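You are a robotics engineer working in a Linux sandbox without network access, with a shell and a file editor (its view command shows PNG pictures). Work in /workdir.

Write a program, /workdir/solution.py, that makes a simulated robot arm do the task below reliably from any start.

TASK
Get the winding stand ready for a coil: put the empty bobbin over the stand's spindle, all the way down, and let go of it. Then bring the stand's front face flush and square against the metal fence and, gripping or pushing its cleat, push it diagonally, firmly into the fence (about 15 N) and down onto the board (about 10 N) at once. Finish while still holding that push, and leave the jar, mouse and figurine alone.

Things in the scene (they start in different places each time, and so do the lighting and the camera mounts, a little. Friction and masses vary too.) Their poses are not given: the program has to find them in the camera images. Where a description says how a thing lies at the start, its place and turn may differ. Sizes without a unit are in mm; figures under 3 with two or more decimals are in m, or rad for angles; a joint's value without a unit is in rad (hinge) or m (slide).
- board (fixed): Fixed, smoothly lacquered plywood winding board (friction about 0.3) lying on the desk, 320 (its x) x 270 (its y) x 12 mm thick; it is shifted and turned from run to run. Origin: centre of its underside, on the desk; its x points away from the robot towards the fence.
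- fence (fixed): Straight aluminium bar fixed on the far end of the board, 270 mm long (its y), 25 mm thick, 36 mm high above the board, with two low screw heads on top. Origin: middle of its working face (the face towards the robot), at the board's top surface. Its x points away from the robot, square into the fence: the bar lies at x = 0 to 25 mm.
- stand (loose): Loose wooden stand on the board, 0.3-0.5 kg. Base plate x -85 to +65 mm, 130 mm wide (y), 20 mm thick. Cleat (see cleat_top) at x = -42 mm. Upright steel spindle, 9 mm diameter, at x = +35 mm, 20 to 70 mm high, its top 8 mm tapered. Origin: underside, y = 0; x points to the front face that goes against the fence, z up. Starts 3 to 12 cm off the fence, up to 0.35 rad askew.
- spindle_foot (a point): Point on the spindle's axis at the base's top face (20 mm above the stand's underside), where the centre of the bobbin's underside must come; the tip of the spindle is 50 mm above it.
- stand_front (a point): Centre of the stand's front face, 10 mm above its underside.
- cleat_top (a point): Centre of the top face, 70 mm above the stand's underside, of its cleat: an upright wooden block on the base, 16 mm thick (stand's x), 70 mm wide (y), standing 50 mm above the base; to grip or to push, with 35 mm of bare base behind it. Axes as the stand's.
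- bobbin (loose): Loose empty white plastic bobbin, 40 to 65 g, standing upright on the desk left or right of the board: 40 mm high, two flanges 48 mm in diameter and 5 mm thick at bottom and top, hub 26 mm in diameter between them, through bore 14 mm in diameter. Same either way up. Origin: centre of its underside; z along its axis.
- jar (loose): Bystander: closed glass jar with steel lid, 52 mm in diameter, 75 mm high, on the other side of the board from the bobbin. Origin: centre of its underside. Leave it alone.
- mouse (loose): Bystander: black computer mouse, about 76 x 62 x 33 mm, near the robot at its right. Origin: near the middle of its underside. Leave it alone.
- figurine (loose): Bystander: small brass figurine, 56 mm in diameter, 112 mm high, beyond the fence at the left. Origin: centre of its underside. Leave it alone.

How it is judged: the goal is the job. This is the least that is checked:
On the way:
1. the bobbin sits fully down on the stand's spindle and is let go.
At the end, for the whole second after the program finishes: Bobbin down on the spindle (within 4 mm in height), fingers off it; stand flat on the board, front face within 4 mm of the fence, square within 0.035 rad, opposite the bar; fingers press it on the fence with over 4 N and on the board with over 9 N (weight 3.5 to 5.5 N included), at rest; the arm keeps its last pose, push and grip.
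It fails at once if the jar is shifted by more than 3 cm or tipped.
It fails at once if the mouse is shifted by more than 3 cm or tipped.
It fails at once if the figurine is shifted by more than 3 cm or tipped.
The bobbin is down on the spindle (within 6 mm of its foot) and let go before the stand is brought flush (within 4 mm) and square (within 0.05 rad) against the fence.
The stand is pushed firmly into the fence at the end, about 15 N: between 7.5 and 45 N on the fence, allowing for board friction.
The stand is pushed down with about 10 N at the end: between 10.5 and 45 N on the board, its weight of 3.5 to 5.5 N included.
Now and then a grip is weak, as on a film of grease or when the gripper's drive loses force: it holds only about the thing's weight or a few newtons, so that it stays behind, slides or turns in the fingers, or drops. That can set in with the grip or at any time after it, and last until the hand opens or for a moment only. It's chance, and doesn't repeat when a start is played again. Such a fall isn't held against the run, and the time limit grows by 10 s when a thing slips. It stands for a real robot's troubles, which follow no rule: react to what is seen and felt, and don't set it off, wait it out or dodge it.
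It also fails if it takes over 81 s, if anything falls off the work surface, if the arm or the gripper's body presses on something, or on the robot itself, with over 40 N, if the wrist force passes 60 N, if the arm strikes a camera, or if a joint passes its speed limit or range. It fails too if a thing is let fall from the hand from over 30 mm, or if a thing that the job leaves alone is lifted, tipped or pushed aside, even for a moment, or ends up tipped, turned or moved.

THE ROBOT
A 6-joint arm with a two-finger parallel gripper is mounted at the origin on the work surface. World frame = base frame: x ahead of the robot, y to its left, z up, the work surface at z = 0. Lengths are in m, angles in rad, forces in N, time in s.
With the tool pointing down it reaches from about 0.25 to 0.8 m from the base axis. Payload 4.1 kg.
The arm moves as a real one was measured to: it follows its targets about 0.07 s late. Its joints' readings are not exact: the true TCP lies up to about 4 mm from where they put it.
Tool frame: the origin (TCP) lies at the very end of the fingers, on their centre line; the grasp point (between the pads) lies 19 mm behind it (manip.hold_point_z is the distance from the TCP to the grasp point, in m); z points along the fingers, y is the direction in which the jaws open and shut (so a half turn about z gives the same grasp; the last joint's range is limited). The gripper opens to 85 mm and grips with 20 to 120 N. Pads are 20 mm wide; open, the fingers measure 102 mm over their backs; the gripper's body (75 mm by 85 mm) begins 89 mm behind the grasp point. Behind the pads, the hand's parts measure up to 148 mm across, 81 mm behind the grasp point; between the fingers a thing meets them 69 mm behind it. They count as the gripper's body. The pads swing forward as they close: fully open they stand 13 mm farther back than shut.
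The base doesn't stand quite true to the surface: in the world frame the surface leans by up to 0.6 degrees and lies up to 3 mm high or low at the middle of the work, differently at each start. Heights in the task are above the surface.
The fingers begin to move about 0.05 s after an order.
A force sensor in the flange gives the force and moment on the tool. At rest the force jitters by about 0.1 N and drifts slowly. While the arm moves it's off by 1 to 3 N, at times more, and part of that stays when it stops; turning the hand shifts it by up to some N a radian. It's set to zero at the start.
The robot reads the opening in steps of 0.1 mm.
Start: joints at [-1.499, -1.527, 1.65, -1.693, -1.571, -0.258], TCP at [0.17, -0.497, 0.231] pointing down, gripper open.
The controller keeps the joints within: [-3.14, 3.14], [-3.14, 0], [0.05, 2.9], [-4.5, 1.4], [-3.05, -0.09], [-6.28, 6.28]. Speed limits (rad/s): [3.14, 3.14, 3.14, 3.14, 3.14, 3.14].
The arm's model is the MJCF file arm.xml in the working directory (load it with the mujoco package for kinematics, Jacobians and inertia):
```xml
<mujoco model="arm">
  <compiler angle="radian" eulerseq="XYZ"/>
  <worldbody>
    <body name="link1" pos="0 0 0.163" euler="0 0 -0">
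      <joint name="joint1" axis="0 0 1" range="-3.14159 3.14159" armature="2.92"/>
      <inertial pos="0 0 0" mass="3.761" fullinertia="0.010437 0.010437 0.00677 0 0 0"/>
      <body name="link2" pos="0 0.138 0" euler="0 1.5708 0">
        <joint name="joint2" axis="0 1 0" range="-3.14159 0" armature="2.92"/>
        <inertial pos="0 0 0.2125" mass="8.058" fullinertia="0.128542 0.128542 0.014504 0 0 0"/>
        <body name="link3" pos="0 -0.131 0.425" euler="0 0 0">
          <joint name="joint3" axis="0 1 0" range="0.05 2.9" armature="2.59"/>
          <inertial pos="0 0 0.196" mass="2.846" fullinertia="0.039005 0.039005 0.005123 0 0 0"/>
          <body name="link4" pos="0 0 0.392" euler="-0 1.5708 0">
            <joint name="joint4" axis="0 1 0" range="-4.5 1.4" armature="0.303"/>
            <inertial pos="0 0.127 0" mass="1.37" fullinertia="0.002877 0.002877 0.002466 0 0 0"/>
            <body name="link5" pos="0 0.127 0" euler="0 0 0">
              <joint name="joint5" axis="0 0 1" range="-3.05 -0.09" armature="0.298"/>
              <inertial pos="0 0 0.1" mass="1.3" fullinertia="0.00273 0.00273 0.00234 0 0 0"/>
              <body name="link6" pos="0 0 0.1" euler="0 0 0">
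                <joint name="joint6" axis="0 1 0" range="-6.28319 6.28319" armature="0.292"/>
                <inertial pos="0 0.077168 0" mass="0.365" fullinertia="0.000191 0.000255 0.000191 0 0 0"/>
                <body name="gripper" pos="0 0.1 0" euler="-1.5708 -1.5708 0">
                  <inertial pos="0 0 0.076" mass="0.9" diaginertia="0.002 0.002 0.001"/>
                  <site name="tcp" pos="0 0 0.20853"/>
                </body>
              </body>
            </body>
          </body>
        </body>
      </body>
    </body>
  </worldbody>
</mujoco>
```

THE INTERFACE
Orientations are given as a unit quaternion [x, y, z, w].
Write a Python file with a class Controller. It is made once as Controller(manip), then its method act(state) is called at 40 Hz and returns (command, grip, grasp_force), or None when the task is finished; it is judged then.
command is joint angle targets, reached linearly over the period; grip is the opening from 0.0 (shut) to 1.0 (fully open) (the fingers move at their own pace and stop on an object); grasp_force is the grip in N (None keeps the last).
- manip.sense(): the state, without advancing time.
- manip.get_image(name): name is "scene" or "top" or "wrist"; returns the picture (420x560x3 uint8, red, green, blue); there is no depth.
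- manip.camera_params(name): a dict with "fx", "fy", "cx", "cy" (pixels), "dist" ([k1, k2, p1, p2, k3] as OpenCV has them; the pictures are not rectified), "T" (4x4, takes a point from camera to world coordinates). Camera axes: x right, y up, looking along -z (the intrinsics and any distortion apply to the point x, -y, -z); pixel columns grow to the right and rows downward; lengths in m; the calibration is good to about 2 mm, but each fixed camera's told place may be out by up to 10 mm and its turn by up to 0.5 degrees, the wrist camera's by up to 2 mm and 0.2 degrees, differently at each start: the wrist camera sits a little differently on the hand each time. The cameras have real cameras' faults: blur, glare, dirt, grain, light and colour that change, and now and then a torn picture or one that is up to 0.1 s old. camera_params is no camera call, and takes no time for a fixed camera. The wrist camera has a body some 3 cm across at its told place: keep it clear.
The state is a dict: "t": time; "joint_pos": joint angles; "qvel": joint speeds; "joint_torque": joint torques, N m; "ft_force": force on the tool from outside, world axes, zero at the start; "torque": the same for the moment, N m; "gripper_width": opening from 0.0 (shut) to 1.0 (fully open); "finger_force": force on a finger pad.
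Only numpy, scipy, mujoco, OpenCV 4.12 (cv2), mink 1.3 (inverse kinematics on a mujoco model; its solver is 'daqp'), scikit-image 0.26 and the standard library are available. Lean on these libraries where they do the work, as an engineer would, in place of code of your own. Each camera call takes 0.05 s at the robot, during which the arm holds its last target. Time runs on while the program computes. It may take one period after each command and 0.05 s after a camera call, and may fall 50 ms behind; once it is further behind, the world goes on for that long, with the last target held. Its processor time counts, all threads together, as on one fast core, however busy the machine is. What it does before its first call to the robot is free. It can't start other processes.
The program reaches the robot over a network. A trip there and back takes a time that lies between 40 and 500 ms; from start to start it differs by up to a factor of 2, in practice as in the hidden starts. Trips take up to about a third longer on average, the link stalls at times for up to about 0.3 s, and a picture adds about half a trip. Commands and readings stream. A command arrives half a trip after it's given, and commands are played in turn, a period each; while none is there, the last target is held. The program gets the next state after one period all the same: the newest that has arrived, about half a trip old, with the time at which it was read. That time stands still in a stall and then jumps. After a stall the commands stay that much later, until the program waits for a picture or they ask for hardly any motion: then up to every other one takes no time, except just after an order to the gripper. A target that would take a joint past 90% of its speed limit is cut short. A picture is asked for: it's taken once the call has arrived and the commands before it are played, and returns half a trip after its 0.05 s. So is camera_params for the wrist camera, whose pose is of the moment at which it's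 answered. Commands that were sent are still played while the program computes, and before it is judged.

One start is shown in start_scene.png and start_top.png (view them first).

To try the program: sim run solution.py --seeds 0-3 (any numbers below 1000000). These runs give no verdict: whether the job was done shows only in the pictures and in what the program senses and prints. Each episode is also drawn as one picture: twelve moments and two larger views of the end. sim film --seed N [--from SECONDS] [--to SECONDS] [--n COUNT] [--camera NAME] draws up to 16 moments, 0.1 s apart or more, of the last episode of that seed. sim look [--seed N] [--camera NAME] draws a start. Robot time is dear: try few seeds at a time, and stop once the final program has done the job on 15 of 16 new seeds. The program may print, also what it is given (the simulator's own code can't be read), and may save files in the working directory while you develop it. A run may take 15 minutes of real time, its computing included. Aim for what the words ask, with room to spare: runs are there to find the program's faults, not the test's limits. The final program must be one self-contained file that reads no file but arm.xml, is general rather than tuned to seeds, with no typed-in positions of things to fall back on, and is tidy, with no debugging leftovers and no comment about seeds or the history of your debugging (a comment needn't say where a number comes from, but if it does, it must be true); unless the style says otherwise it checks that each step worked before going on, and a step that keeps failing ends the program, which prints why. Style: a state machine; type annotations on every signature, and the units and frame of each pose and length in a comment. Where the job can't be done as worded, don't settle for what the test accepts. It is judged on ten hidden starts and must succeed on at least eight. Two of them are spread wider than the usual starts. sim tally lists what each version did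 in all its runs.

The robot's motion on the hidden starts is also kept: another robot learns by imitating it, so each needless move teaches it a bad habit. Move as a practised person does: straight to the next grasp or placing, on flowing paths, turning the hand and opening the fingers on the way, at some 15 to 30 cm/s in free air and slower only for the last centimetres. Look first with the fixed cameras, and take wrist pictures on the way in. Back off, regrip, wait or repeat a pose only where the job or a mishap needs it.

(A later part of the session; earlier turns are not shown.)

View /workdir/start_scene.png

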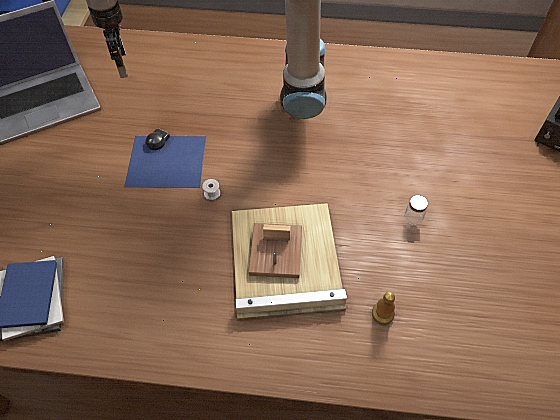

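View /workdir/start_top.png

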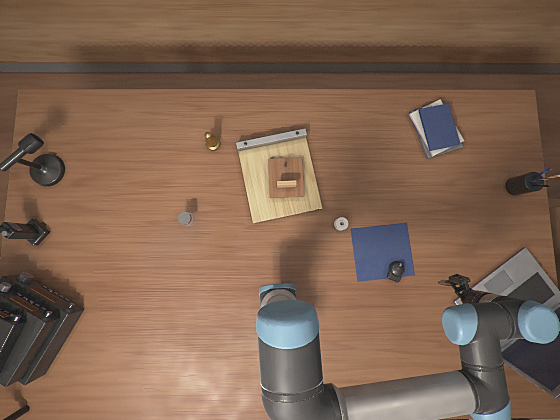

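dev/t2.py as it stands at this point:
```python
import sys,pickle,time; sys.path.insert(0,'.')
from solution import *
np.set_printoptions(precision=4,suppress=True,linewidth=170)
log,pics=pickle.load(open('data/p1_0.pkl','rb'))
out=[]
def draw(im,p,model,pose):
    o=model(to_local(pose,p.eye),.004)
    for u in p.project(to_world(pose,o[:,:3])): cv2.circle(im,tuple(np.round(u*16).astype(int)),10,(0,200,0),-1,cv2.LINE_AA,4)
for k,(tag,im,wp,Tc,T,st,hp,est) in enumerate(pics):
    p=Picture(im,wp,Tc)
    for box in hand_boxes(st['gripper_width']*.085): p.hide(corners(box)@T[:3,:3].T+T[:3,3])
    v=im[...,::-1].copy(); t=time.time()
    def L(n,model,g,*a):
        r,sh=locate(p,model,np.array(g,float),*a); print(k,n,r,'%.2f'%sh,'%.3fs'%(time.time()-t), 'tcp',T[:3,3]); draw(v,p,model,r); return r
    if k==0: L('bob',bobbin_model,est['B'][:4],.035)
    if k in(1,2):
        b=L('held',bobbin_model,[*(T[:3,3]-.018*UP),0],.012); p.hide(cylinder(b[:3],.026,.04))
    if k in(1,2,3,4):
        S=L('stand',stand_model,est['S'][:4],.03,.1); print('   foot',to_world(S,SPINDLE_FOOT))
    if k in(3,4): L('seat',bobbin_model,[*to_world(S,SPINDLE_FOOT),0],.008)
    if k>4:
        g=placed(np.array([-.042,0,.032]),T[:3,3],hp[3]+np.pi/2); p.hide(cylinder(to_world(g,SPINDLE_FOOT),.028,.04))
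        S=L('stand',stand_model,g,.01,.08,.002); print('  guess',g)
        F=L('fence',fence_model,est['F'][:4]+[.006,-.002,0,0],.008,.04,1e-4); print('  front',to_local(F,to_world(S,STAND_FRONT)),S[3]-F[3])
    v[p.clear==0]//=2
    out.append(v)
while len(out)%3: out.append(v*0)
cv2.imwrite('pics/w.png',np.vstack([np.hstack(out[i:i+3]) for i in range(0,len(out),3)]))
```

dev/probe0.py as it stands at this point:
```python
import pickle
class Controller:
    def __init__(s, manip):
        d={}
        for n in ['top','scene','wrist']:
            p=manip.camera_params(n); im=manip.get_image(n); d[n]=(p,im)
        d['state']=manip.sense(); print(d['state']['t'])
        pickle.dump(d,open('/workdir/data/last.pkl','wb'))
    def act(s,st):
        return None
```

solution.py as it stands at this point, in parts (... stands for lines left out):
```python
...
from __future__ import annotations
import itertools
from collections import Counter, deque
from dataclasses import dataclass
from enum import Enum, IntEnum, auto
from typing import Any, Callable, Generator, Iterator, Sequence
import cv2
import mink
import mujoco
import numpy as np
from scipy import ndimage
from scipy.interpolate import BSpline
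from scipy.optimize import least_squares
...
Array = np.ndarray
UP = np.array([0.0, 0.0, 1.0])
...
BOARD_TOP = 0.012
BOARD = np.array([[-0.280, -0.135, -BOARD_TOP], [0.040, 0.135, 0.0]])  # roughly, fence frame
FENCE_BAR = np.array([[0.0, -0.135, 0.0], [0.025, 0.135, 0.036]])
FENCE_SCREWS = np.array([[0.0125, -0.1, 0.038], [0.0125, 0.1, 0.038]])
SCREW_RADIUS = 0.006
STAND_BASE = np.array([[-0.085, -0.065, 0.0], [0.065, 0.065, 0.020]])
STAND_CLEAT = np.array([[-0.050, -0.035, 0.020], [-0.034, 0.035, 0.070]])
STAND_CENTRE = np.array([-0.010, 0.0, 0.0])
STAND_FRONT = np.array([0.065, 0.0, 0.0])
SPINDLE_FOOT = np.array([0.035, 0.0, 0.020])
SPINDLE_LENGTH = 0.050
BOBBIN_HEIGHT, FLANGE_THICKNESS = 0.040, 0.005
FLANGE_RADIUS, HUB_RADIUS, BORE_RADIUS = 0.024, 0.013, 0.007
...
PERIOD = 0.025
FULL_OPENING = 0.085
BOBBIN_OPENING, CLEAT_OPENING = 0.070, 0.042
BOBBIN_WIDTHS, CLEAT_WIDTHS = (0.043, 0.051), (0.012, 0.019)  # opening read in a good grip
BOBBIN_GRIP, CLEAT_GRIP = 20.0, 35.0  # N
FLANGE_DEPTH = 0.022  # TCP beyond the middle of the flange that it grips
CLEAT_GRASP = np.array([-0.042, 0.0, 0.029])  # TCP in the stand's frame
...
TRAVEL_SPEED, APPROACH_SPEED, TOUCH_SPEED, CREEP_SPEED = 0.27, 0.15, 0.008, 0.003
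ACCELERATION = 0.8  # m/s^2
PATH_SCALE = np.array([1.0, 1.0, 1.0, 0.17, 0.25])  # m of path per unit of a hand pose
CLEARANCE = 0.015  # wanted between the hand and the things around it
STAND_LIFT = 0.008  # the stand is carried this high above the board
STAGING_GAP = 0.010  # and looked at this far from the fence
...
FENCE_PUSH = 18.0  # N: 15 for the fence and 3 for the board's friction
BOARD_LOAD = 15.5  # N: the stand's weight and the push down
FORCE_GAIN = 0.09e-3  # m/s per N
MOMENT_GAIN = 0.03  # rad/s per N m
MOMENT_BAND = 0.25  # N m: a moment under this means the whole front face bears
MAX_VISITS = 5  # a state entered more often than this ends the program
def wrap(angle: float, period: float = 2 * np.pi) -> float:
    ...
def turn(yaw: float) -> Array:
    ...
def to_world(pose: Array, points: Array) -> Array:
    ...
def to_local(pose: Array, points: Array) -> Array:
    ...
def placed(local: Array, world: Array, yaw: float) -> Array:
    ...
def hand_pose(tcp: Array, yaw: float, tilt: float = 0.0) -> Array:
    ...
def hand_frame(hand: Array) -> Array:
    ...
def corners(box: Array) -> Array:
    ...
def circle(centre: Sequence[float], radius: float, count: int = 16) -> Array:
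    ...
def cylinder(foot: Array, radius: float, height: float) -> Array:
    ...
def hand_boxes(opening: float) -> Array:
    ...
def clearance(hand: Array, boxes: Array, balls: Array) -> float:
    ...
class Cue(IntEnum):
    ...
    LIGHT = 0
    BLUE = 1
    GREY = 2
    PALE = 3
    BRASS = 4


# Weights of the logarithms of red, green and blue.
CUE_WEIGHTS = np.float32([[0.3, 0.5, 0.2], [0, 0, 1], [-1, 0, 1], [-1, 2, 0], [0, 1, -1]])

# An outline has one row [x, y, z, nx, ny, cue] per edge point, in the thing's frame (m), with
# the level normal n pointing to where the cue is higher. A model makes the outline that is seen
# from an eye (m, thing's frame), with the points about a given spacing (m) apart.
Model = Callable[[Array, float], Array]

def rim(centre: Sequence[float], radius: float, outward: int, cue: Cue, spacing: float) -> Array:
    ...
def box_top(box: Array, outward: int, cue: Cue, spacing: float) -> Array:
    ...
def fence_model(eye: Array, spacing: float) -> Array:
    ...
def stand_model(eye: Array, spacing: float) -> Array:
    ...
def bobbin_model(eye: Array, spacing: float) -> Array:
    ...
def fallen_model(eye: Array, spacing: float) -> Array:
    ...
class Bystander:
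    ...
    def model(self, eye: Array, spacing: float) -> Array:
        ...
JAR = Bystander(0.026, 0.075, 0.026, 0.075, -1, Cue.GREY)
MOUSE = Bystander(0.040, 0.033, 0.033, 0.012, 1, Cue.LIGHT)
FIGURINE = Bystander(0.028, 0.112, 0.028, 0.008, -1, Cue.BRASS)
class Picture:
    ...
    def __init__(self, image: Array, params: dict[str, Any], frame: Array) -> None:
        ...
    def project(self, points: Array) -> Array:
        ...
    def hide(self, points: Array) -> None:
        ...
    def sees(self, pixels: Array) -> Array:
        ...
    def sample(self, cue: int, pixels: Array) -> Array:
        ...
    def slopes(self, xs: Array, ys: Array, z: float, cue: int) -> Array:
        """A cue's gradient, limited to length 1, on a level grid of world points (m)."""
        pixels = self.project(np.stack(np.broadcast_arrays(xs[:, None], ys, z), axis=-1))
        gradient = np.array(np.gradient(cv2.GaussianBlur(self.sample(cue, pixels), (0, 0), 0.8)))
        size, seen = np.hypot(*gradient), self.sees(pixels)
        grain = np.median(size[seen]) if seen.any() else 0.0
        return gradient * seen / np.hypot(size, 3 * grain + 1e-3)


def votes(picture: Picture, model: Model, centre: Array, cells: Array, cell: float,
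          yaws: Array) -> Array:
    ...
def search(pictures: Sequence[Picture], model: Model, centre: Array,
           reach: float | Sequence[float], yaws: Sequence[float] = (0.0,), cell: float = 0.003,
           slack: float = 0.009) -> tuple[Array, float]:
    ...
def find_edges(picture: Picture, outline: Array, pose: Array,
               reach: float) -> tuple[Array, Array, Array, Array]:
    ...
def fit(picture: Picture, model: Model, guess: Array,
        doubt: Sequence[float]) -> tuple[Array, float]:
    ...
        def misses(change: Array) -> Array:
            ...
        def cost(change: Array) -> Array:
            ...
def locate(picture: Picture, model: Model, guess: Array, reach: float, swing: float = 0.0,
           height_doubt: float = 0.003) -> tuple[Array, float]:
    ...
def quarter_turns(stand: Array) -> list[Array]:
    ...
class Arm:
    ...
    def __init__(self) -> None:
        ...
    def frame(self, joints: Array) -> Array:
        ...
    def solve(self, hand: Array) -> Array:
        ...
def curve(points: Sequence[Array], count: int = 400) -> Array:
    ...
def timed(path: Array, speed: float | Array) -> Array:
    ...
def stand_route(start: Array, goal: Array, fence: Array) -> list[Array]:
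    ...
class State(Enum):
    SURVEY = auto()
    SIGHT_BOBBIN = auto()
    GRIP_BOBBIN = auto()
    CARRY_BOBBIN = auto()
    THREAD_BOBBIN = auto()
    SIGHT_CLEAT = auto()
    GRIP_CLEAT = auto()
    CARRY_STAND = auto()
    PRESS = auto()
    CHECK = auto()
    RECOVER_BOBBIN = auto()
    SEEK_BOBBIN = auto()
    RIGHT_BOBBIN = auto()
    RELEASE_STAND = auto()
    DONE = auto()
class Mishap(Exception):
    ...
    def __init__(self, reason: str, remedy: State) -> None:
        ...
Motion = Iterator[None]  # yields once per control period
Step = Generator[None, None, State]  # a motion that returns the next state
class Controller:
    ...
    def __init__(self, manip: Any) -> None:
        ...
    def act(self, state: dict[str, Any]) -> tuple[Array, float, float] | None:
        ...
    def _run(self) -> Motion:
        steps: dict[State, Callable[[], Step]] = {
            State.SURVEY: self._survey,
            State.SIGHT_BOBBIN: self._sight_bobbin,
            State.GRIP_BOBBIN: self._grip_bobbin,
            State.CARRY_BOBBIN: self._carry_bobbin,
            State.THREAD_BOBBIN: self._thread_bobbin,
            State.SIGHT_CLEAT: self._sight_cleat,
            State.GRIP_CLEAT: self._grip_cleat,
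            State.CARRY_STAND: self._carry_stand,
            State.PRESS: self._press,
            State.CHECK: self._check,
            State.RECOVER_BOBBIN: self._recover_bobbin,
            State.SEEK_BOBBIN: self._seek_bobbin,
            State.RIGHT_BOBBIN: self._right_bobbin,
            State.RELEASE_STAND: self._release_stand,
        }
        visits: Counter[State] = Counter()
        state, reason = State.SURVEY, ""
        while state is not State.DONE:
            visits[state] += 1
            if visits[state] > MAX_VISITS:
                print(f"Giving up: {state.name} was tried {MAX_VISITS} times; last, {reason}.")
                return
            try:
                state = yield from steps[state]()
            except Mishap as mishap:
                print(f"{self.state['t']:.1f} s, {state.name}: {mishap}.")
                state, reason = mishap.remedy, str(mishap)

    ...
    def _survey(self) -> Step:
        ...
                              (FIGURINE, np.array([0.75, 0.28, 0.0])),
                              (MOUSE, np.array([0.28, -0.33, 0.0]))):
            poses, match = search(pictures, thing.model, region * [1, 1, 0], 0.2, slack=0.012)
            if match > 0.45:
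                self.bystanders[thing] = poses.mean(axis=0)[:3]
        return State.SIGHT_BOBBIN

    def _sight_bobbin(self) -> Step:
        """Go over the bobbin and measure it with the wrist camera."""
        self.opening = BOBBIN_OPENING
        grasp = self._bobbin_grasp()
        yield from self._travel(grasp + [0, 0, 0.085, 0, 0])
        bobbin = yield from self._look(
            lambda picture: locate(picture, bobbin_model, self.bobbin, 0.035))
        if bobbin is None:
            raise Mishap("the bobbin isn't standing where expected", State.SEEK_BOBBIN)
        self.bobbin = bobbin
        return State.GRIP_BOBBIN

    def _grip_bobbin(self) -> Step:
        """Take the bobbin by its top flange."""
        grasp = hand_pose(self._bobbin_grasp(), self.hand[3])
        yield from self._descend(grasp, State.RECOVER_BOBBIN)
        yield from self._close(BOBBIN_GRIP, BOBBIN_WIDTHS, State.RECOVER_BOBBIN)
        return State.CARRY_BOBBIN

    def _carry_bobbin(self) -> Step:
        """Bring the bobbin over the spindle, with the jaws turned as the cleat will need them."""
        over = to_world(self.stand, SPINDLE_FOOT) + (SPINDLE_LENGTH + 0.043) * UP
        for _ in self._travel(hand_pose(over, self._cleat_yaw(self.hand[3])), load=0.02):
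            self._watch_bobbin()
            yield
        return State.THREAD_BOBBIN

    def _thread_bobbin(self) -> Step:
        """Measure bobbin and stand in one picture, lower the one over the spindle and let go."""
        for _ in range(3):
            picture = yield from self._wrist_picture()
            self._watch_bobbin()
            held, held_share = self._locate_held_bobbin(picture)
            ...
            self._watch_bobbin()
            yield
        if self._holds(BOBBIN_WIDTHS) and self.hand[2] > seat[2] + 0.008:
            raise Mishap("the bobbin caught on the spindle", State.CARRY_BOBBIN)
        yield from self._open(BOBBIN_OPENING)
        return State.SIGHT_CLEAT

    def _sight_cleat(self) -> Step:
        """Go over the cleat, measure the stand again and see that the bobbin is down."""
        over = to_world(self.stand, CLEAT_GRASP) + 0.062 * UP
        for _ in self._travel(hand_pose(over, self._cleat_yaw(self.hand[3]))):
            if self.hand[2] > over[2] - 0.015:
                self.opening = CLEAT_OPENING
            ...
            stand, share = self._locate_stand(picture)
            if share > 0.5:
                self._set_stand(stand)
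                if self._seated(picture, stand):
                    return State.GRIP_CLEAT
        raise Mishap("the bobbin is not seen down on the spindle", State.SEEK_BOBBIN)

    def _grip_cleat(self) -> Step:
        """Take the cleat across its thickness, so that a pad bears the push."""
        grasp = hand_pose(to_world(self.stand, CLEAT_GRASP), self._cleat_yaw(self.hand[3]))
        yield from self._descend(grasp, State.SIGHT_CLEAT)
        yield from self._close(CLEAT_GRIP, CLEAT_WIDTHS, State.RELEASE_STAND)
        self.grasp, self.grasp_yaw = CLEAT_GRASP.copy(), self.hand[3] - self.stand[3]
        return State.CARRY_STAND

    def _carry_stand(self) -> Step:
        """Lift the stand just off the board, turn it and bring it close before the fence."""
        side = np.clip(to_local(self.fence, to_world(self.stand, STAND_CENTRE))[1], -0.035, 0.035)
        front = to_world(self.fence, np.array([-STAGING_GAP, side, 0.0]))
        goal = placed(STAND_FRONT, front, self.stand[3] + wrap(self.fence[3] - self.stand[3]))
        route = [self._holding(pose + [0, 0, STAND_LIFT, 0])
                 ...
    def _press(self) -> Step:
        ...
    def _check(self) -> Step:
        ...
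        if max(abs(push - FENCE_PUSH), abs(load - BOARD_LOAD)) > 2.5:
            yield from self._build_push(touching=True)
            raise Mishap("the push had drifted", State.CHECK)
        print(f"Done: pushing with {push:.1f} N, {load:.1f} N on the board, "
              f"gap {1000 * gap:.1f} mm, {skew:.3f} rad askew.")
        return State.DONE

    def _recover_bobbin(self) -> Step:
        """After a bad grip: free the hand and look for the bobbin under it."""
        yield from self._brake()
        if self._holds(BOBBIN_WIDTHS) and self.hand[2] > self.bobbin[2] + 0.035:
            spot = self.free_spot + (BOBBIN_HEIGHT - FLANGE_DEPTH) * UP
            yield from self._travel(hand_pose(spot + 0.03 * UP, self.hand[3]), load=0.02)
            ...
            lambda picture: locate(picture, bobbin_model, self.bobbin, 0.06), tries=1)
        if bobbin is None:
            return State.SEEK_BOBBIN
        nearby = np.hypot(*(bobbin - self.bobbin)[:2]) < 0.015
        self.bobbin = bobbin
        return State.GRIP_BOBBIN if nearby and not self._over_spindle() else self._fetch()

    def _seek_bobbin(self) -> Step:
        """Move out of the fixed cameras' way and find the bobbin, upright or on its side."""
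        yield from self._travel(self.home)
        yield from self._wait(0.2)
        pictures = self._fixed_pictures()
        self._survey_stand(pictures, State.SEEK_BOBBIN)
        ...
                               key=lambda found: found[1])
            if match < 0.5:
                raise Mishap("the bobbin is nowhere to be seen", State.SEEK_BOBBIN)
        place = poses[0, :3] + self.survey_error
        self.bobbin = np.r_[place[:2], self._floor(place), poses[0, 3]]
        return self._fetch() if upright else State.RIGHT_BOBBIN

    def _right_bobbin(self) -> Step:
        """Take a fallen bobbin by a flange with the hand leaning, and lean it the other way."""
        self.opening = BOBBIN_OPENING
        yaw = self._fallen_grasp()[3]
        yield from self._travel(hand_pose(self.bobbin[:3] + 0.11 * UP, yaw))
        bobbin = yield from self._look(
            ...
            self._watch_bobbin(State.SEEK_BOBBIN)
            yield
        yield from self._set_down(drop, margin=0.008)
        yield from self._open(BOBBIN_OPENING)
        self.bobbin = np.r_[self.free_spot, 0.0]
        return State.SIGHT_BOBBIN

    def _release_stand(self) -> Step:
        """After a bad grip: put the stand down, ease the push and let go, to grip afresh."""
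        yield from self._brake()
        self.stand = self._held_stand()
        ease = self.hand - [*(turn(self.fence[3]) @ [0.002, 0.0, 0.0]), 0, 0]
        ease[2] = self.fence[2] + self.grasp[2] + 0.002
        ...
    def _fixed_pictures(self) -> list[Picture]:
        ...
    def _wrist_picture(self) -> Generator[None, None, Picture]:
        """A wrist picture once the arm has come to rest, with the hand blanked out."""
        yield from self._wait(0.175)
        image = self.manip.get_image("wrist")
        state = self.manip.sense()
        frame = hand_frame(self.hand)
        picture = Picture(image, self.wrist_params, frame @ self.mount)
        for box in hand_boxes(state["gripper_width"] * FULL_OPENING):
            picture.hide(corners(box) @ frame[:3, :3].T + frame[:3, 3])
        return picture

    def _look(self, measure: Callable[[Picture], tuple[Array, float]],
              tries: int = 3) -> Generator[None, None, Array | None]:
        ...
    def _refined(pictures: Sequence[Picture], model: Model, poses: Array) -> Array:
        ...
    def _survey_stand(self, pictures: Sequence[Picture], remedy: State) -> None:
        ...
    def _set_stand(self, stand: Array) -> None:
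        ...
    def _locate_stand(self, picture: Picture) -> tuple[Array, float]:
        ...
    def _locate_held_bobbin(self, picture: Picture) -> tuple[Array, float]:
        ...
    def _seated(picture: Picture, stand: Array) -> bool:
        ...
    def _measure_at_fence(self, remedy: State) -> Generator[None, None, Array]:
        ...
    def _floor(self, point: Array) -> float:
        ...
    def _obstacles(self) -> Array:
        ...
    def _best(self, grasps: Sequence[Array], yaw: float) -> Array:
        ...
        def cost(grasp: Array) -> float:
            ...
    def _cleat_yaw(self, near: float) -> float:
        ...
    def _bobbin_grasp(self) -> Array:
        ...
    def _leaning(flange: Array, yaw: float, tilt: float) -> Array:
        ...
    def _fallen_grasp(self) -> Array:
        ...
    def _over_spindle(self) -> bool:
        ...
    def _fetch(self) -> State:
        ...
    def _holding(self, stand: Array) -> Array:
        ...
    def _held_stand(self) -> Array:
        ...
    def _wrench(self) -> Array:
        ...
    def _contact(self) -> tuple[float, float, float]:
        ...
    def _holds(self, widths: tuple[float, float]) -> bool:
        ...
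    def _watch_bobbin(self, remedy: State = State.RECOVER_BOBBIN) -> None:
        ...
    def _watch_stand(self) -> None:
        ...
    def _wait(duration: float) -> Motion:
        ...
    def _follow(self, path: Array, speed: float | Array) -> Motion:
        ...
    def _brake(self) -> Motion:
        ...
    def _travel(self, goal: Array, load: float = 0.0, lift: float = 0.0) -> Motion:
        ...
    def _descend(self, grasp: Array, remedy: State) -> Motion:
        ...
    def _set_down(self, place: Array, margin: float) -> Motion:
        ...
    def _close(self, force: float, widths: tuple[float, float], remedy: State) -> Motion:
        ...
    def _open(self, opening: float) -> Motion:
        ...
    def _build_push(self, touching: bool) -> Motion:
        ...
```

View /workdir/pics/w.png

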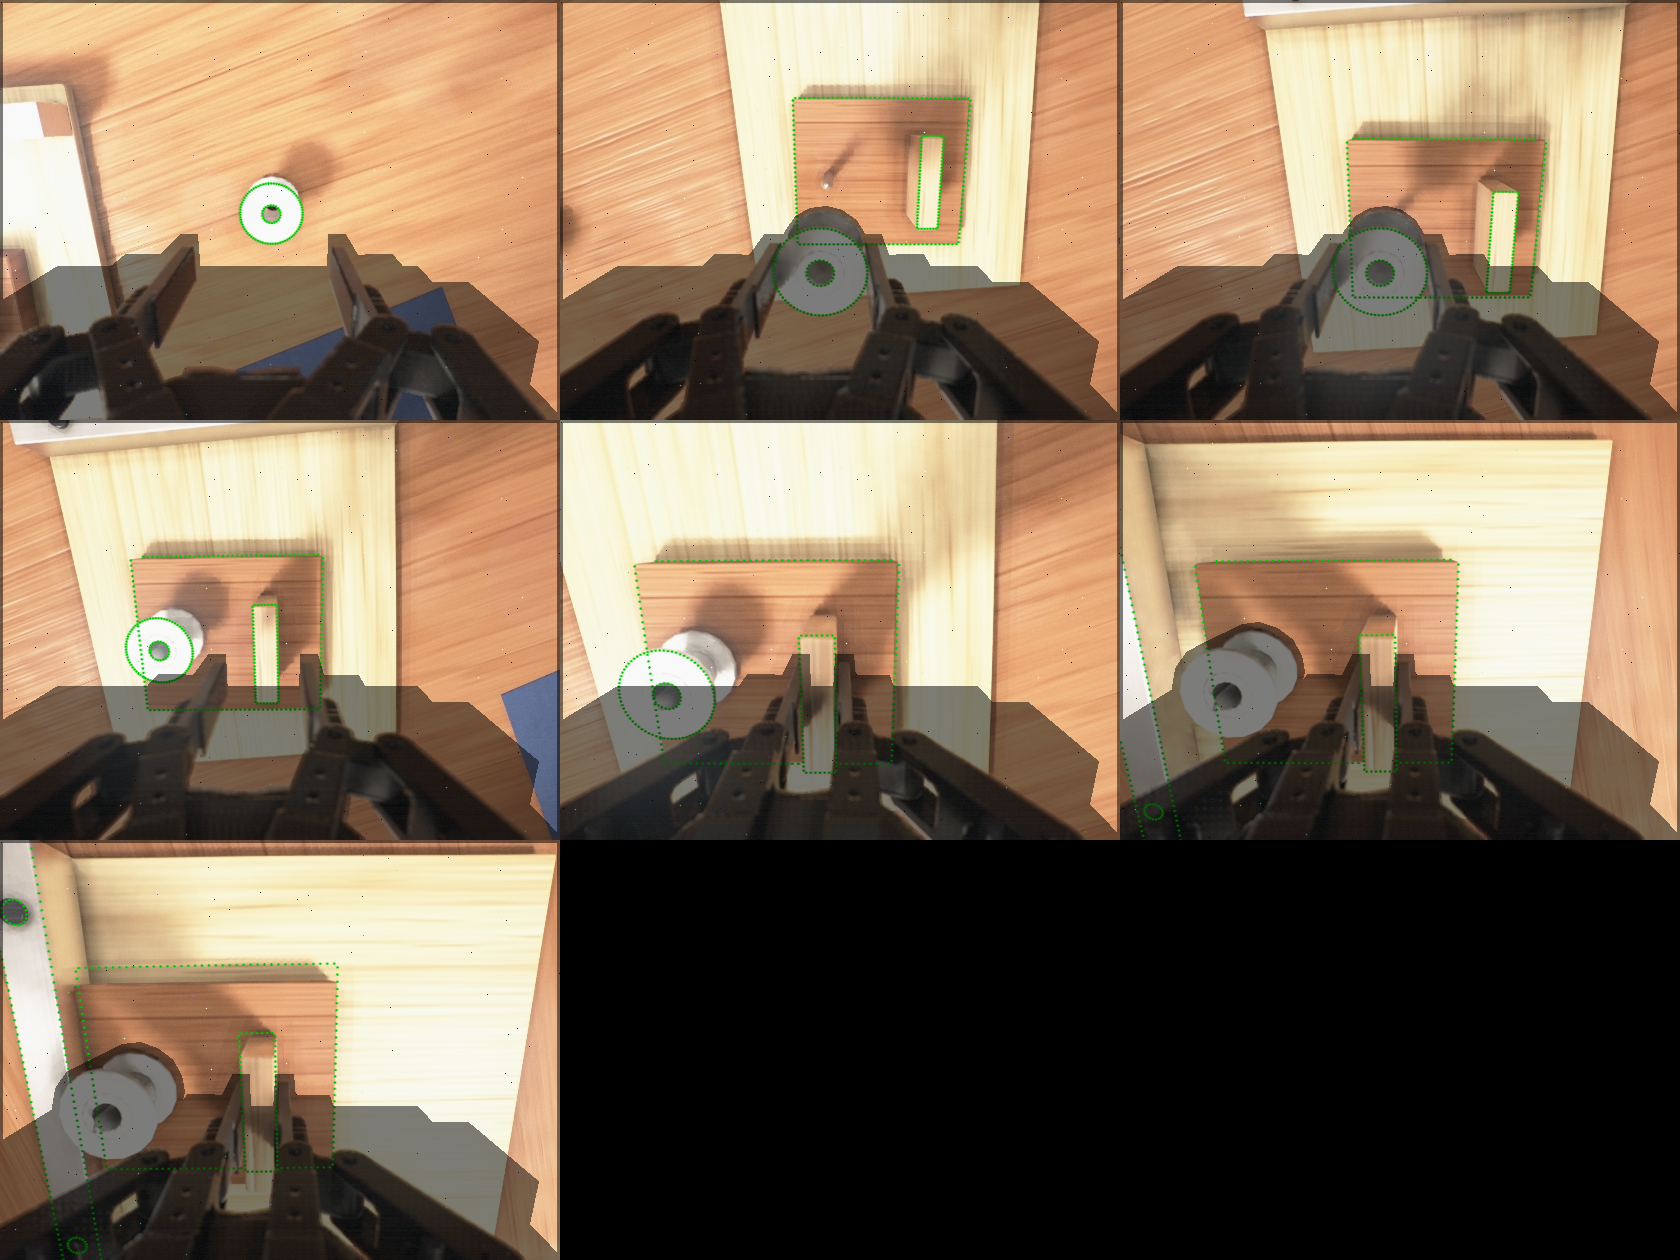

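```bash
cd /workdir; python - <<'E'
s=open('solution.py').read()
s=s.replace('''            picture.hide(corners(box) @ frame[:3, :3].T + frame[:3, 3])
''','''            box[:, 0] = -0.011, 0.011  # the thicker parts lie below the picture
            picture.hide(corners(box) @ frame[:3, :3].T + frame[:3, 3])
''')
s=s.replace("[-1, 2, 0]","[-2, 2.5, 0]").replace("3 * grain + 1e-3","3 * grain + 0.01")
open('solution.py','w').write(s)
t=open('dev/t2.py').read().replace("*.085): p.hide","*.085): box[:,0]=-.011,.011; p.hide")
open('dev/t2.py','w').write(t)
E
python dev/t2.py
cat > dev/wrap.py <<'E'

import pickle, os, time
_locate, _fit = locate, fit
FITS=[]; PICS=[]
_P=Picture
class Picture(_P):
    def __init__(s,image,params,frame):
        super().__init__(image,params,frame); s.k=len(PICS); PICS.append((image,params,frame.copy()))
def fit(picture,model,guess,doubt):
    r=_fit(picture,model,guess,doubt); FITS.append((picture.k,model.__name__,guess.copy(),r[0].copy(),r[1],picture.eye.copy(),np.packbits(picture.clear),tuple(doubt))); return r
_C=Controller
class Controller(_C):
    def __init__(s,m):
        s.log=[]; s.tag=''
        for n in ['_survey','_sight_bobbin','_grip_bobbin','_carry_bobbin','_thread_bobbin','_sight_cleat','_grip_cleat','_carry_stand','_press','_check','_recover_bobbin','_seek_bobbin','_right_bobbin','_release_stand']:
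            def w(f=getattr(s,n),n=n):
                s.tag=n; s.tags.append('%s@%.1f'%(n,s.state['t'])); return f()
            setattr(s,n,w)
        s.tags=[]; super().__init__(m)
    def act(s,st):
        try: c=super().act(st)
        except Exception:
            import traceback; traceback.print_exc(); print(traceback.format_exc()); c=None
        s.log.append((s.tag,st,s.hand.copy(),s.arm.frame(st['joint_pos']),s._contact()))
        c=s.hook(st,c)
        if c is None or (st['t']>78 and len(s.log)%40==0):
            print(' '.join(s.tags)); s.name=getattr(s,'name',None) or '/workdir/data/r_%03d.pkl'%len([f for f in os.listdir('/workdir/data') if f.startswith('r_')]); print(s.name)
            pickle.dump((s.log,PICS,FITS),open(s.name,'wb'))
        return c
    def hook(s,st,c): return c
E
cat > dev/view.py <<'E'
import sys,pickle; sys.path.insert(0,'.')
import solution as S
from solution import *
np.set_printoptions(precision=2,suppress=True,linewidth=200)
out=[]
for f in sys.argv[1].split(','):
    log,pics,fits=pickle.load(open('data/r_%03d.pkl'%int(f),'rb'))
    for k,(im,par,fr) in enumerate(pics):
        if par['fx']<330 or par['fx']>400:
            if len(sys.argv)<3 or 'F' not in sys.argv[2]: 
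                for kk,n,g,r,sh,eye,cl,_ in fits:
                    if kk==k: print(f,k,n,r[:3]*1e3,'%.3f %.2f'%(r[3],sh))
                continue
        v=im[...,::-1].copy(); p=Picture(im,par,fr); y=15
        for kk,n,g,r,sh,eye,cl,_ in fits:
            if kk!=k: continue
            p.eye=eye; o=getattr(S,n)(to_local(r,eye),.006); print(f,k,n,r[:3]*1e3,'%.3f %.2f'%(r[3],sh))
            for u in p.project(to_world(r,o[:,:3])): cv2.circle(v,tuple(np.round(u*16).astype(int)),12,(0,220,0),-1,cv2.LINE_AA,4)
            cv2.putText(v,'%s/%d %s %.2f'%(f,k,n,sh),(5,y),0,.5,(255,0,0),2); y+=16
        out.append(v)
    if len(sys.argv)>3:
        for i,(tag,st,p,T,c) in enumerate(log):
            if i%int(sys.argv[3])==0 and any(x in tag for x in sys.argv[2].split(',')): print(tag,'%.2f'%st['t'],p[:3]*1e3,'%.3f'%p[3],(T[:3,3]-p[:3])*1e3,st['ft_force'],np.array(c),'%.1f %.1f'%(st['gripper_width']*85,st['finger_force']))
n=5 if len(out)>6 else 3
while len(out)%n: out.append(out[0]*0)
im=np.vstack([np.hstack(out[i:i+n]) for i in range(0,len(out),n)])
if n==5: im=cv2.resize(im,None,fx=.72,fy=.72,interpolation=cv2.INTER_AREA)
cv2.imwrite('pics/w.png',im)
E
cat solution.py dev/wrap.py > dev/run.py; sim run dev/run.py --seeds 1-2
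```

```text
0 bob [ 0.5401 -0.3628  0.0008  0.    ] 0.87 0.010s tcp [ 0.535  -0.3585  0.11  ]
1 held [ 0.5263  0.0024  0.1344 -0.    ] 0.93 0.008s tcp [0.5272 0.0019 0.15  ]
1 stand [ 0.5447 -0.0402  0.0139  1.2383] 0.96 0.034s tcp [0.5272 0.0019 0.15  ]
   foot [ 0.5561 -0.0072  0.0339]
2 held [ 0.5563 -0.0079  0.0934  0.    ] 0.97 0.009s tcp [ 0.5575 -0.0084  0.11  ]
2 stand [ 0.5436 -0.0399  0.0141  1.2344] 0.98 0.039s tcp [ 0.5575 -0.0084  0.11  ]
   foot [ 0.5552 -0.0068  0.0341]
3 stand [ 0.5447 -0.0409  0.0138  1.2292] 0.89 0.025s tcp [ 0.5309 -0.0807  0.12  ]
   foot [ 0.5564 -0.0079  0.0338]
3 seat [ 0.557  -0.0081  0.0326 -0.    ] 0.95 0.035s tcp [ 0.5309 -0.0807  0.12  ]
4 stand [ 0.5442 -0.0408  0.0146  1.2208] 0.76 0.028s tcp [ 0.5311 -0.0807  0.0441]
   foot [ 0.5562 -0.0079  0.0346]
4 seat [ 0.557  -0.0082  0.0333 -0.    ] 0.83 0.038s tcp [ 0.5311 -0.0807  0.0441]
5 stand [ 0.5934 -0.071   0.0212 -0.2746] 0.89 0.028s tcp [ 0.5528 -0.0609  0.0516]
  guess [ 0.5931 -0.0725  0.0196 -0.28  ]
5 fence [ 0.6874 -0.1066  0.012  -0.2703] 1.00 0.061s tcp [ 0.5528 -0.0609  0.0516]
  front [-0.0351  0.009   0.0092] -0.004234732556912146
6 stand [ 0.6254 -0.078   0.0114 -0.2703] 0.77 0.027s tcp [ 0.5845 -0.0688  0.044 ]
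  guess [ 0.6249 -0.0804  0.012  -0.28  ]
6 fence [ 0.6898 -0.0977  0.012  -0.2705] 0.93 0.058s tcp [ 0.5845 -0.0688  0.044 ]
  front [-0.0023  0.0018 -0.0006] 0.00020781913790723916
seed 1: ran (22.19 s, 0.55 s of it while the program computed)
  peaks (forces smoothed over 0.04 s; joint_speed as a share of its limit): {'wrist_N': 23.99, 'joint_speed': 0.42}
  printed:
    Done: pushing with 18.2 N, 14.9 N on the board, gap 2.0 mm, 0.006 rad askew.
    _survey@0.1 _sight_bobbin@0.1 _grip_bobbin@6.0 _carry_bobbin@7.5 _thread_bobbin@9.8 _sight_cleat@12.8 _grip_cleat@13.8 _carry_stand@15.2 _press@17.9 _check@20.2
    /workdir/data/r_001.pkl
seed 2: ran (17.39 s, 0.57 s of it while the program computed)
  peaks (forces smoothed over 0.04 s; joint_speed as a share of its limit): {'wrist_N': 25.55, 'joint_speed': 0.29}
  printed:
    Done: pushing with 17.8 N, 15.5 N on the board, gap 1.0 mm, -0.002 rad askew.
    _survey@0.0 _sight_bobbin@0.1 _grip_bobbin@3.5 _carry_bobbin@4.9 _thread_bobbin@7.3 _sight_cleat@10.3 _grip_cleat@11.4 _carry_stand@12.7 _press@13.5 _check@15.4
    /workdir/data/r_000.pkl
seed 1 drawn, picture: /workdir/pics/film_11_1.png
seed 2 drawn, picture: /workdir/pics/film_11_2.png
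2 run
```

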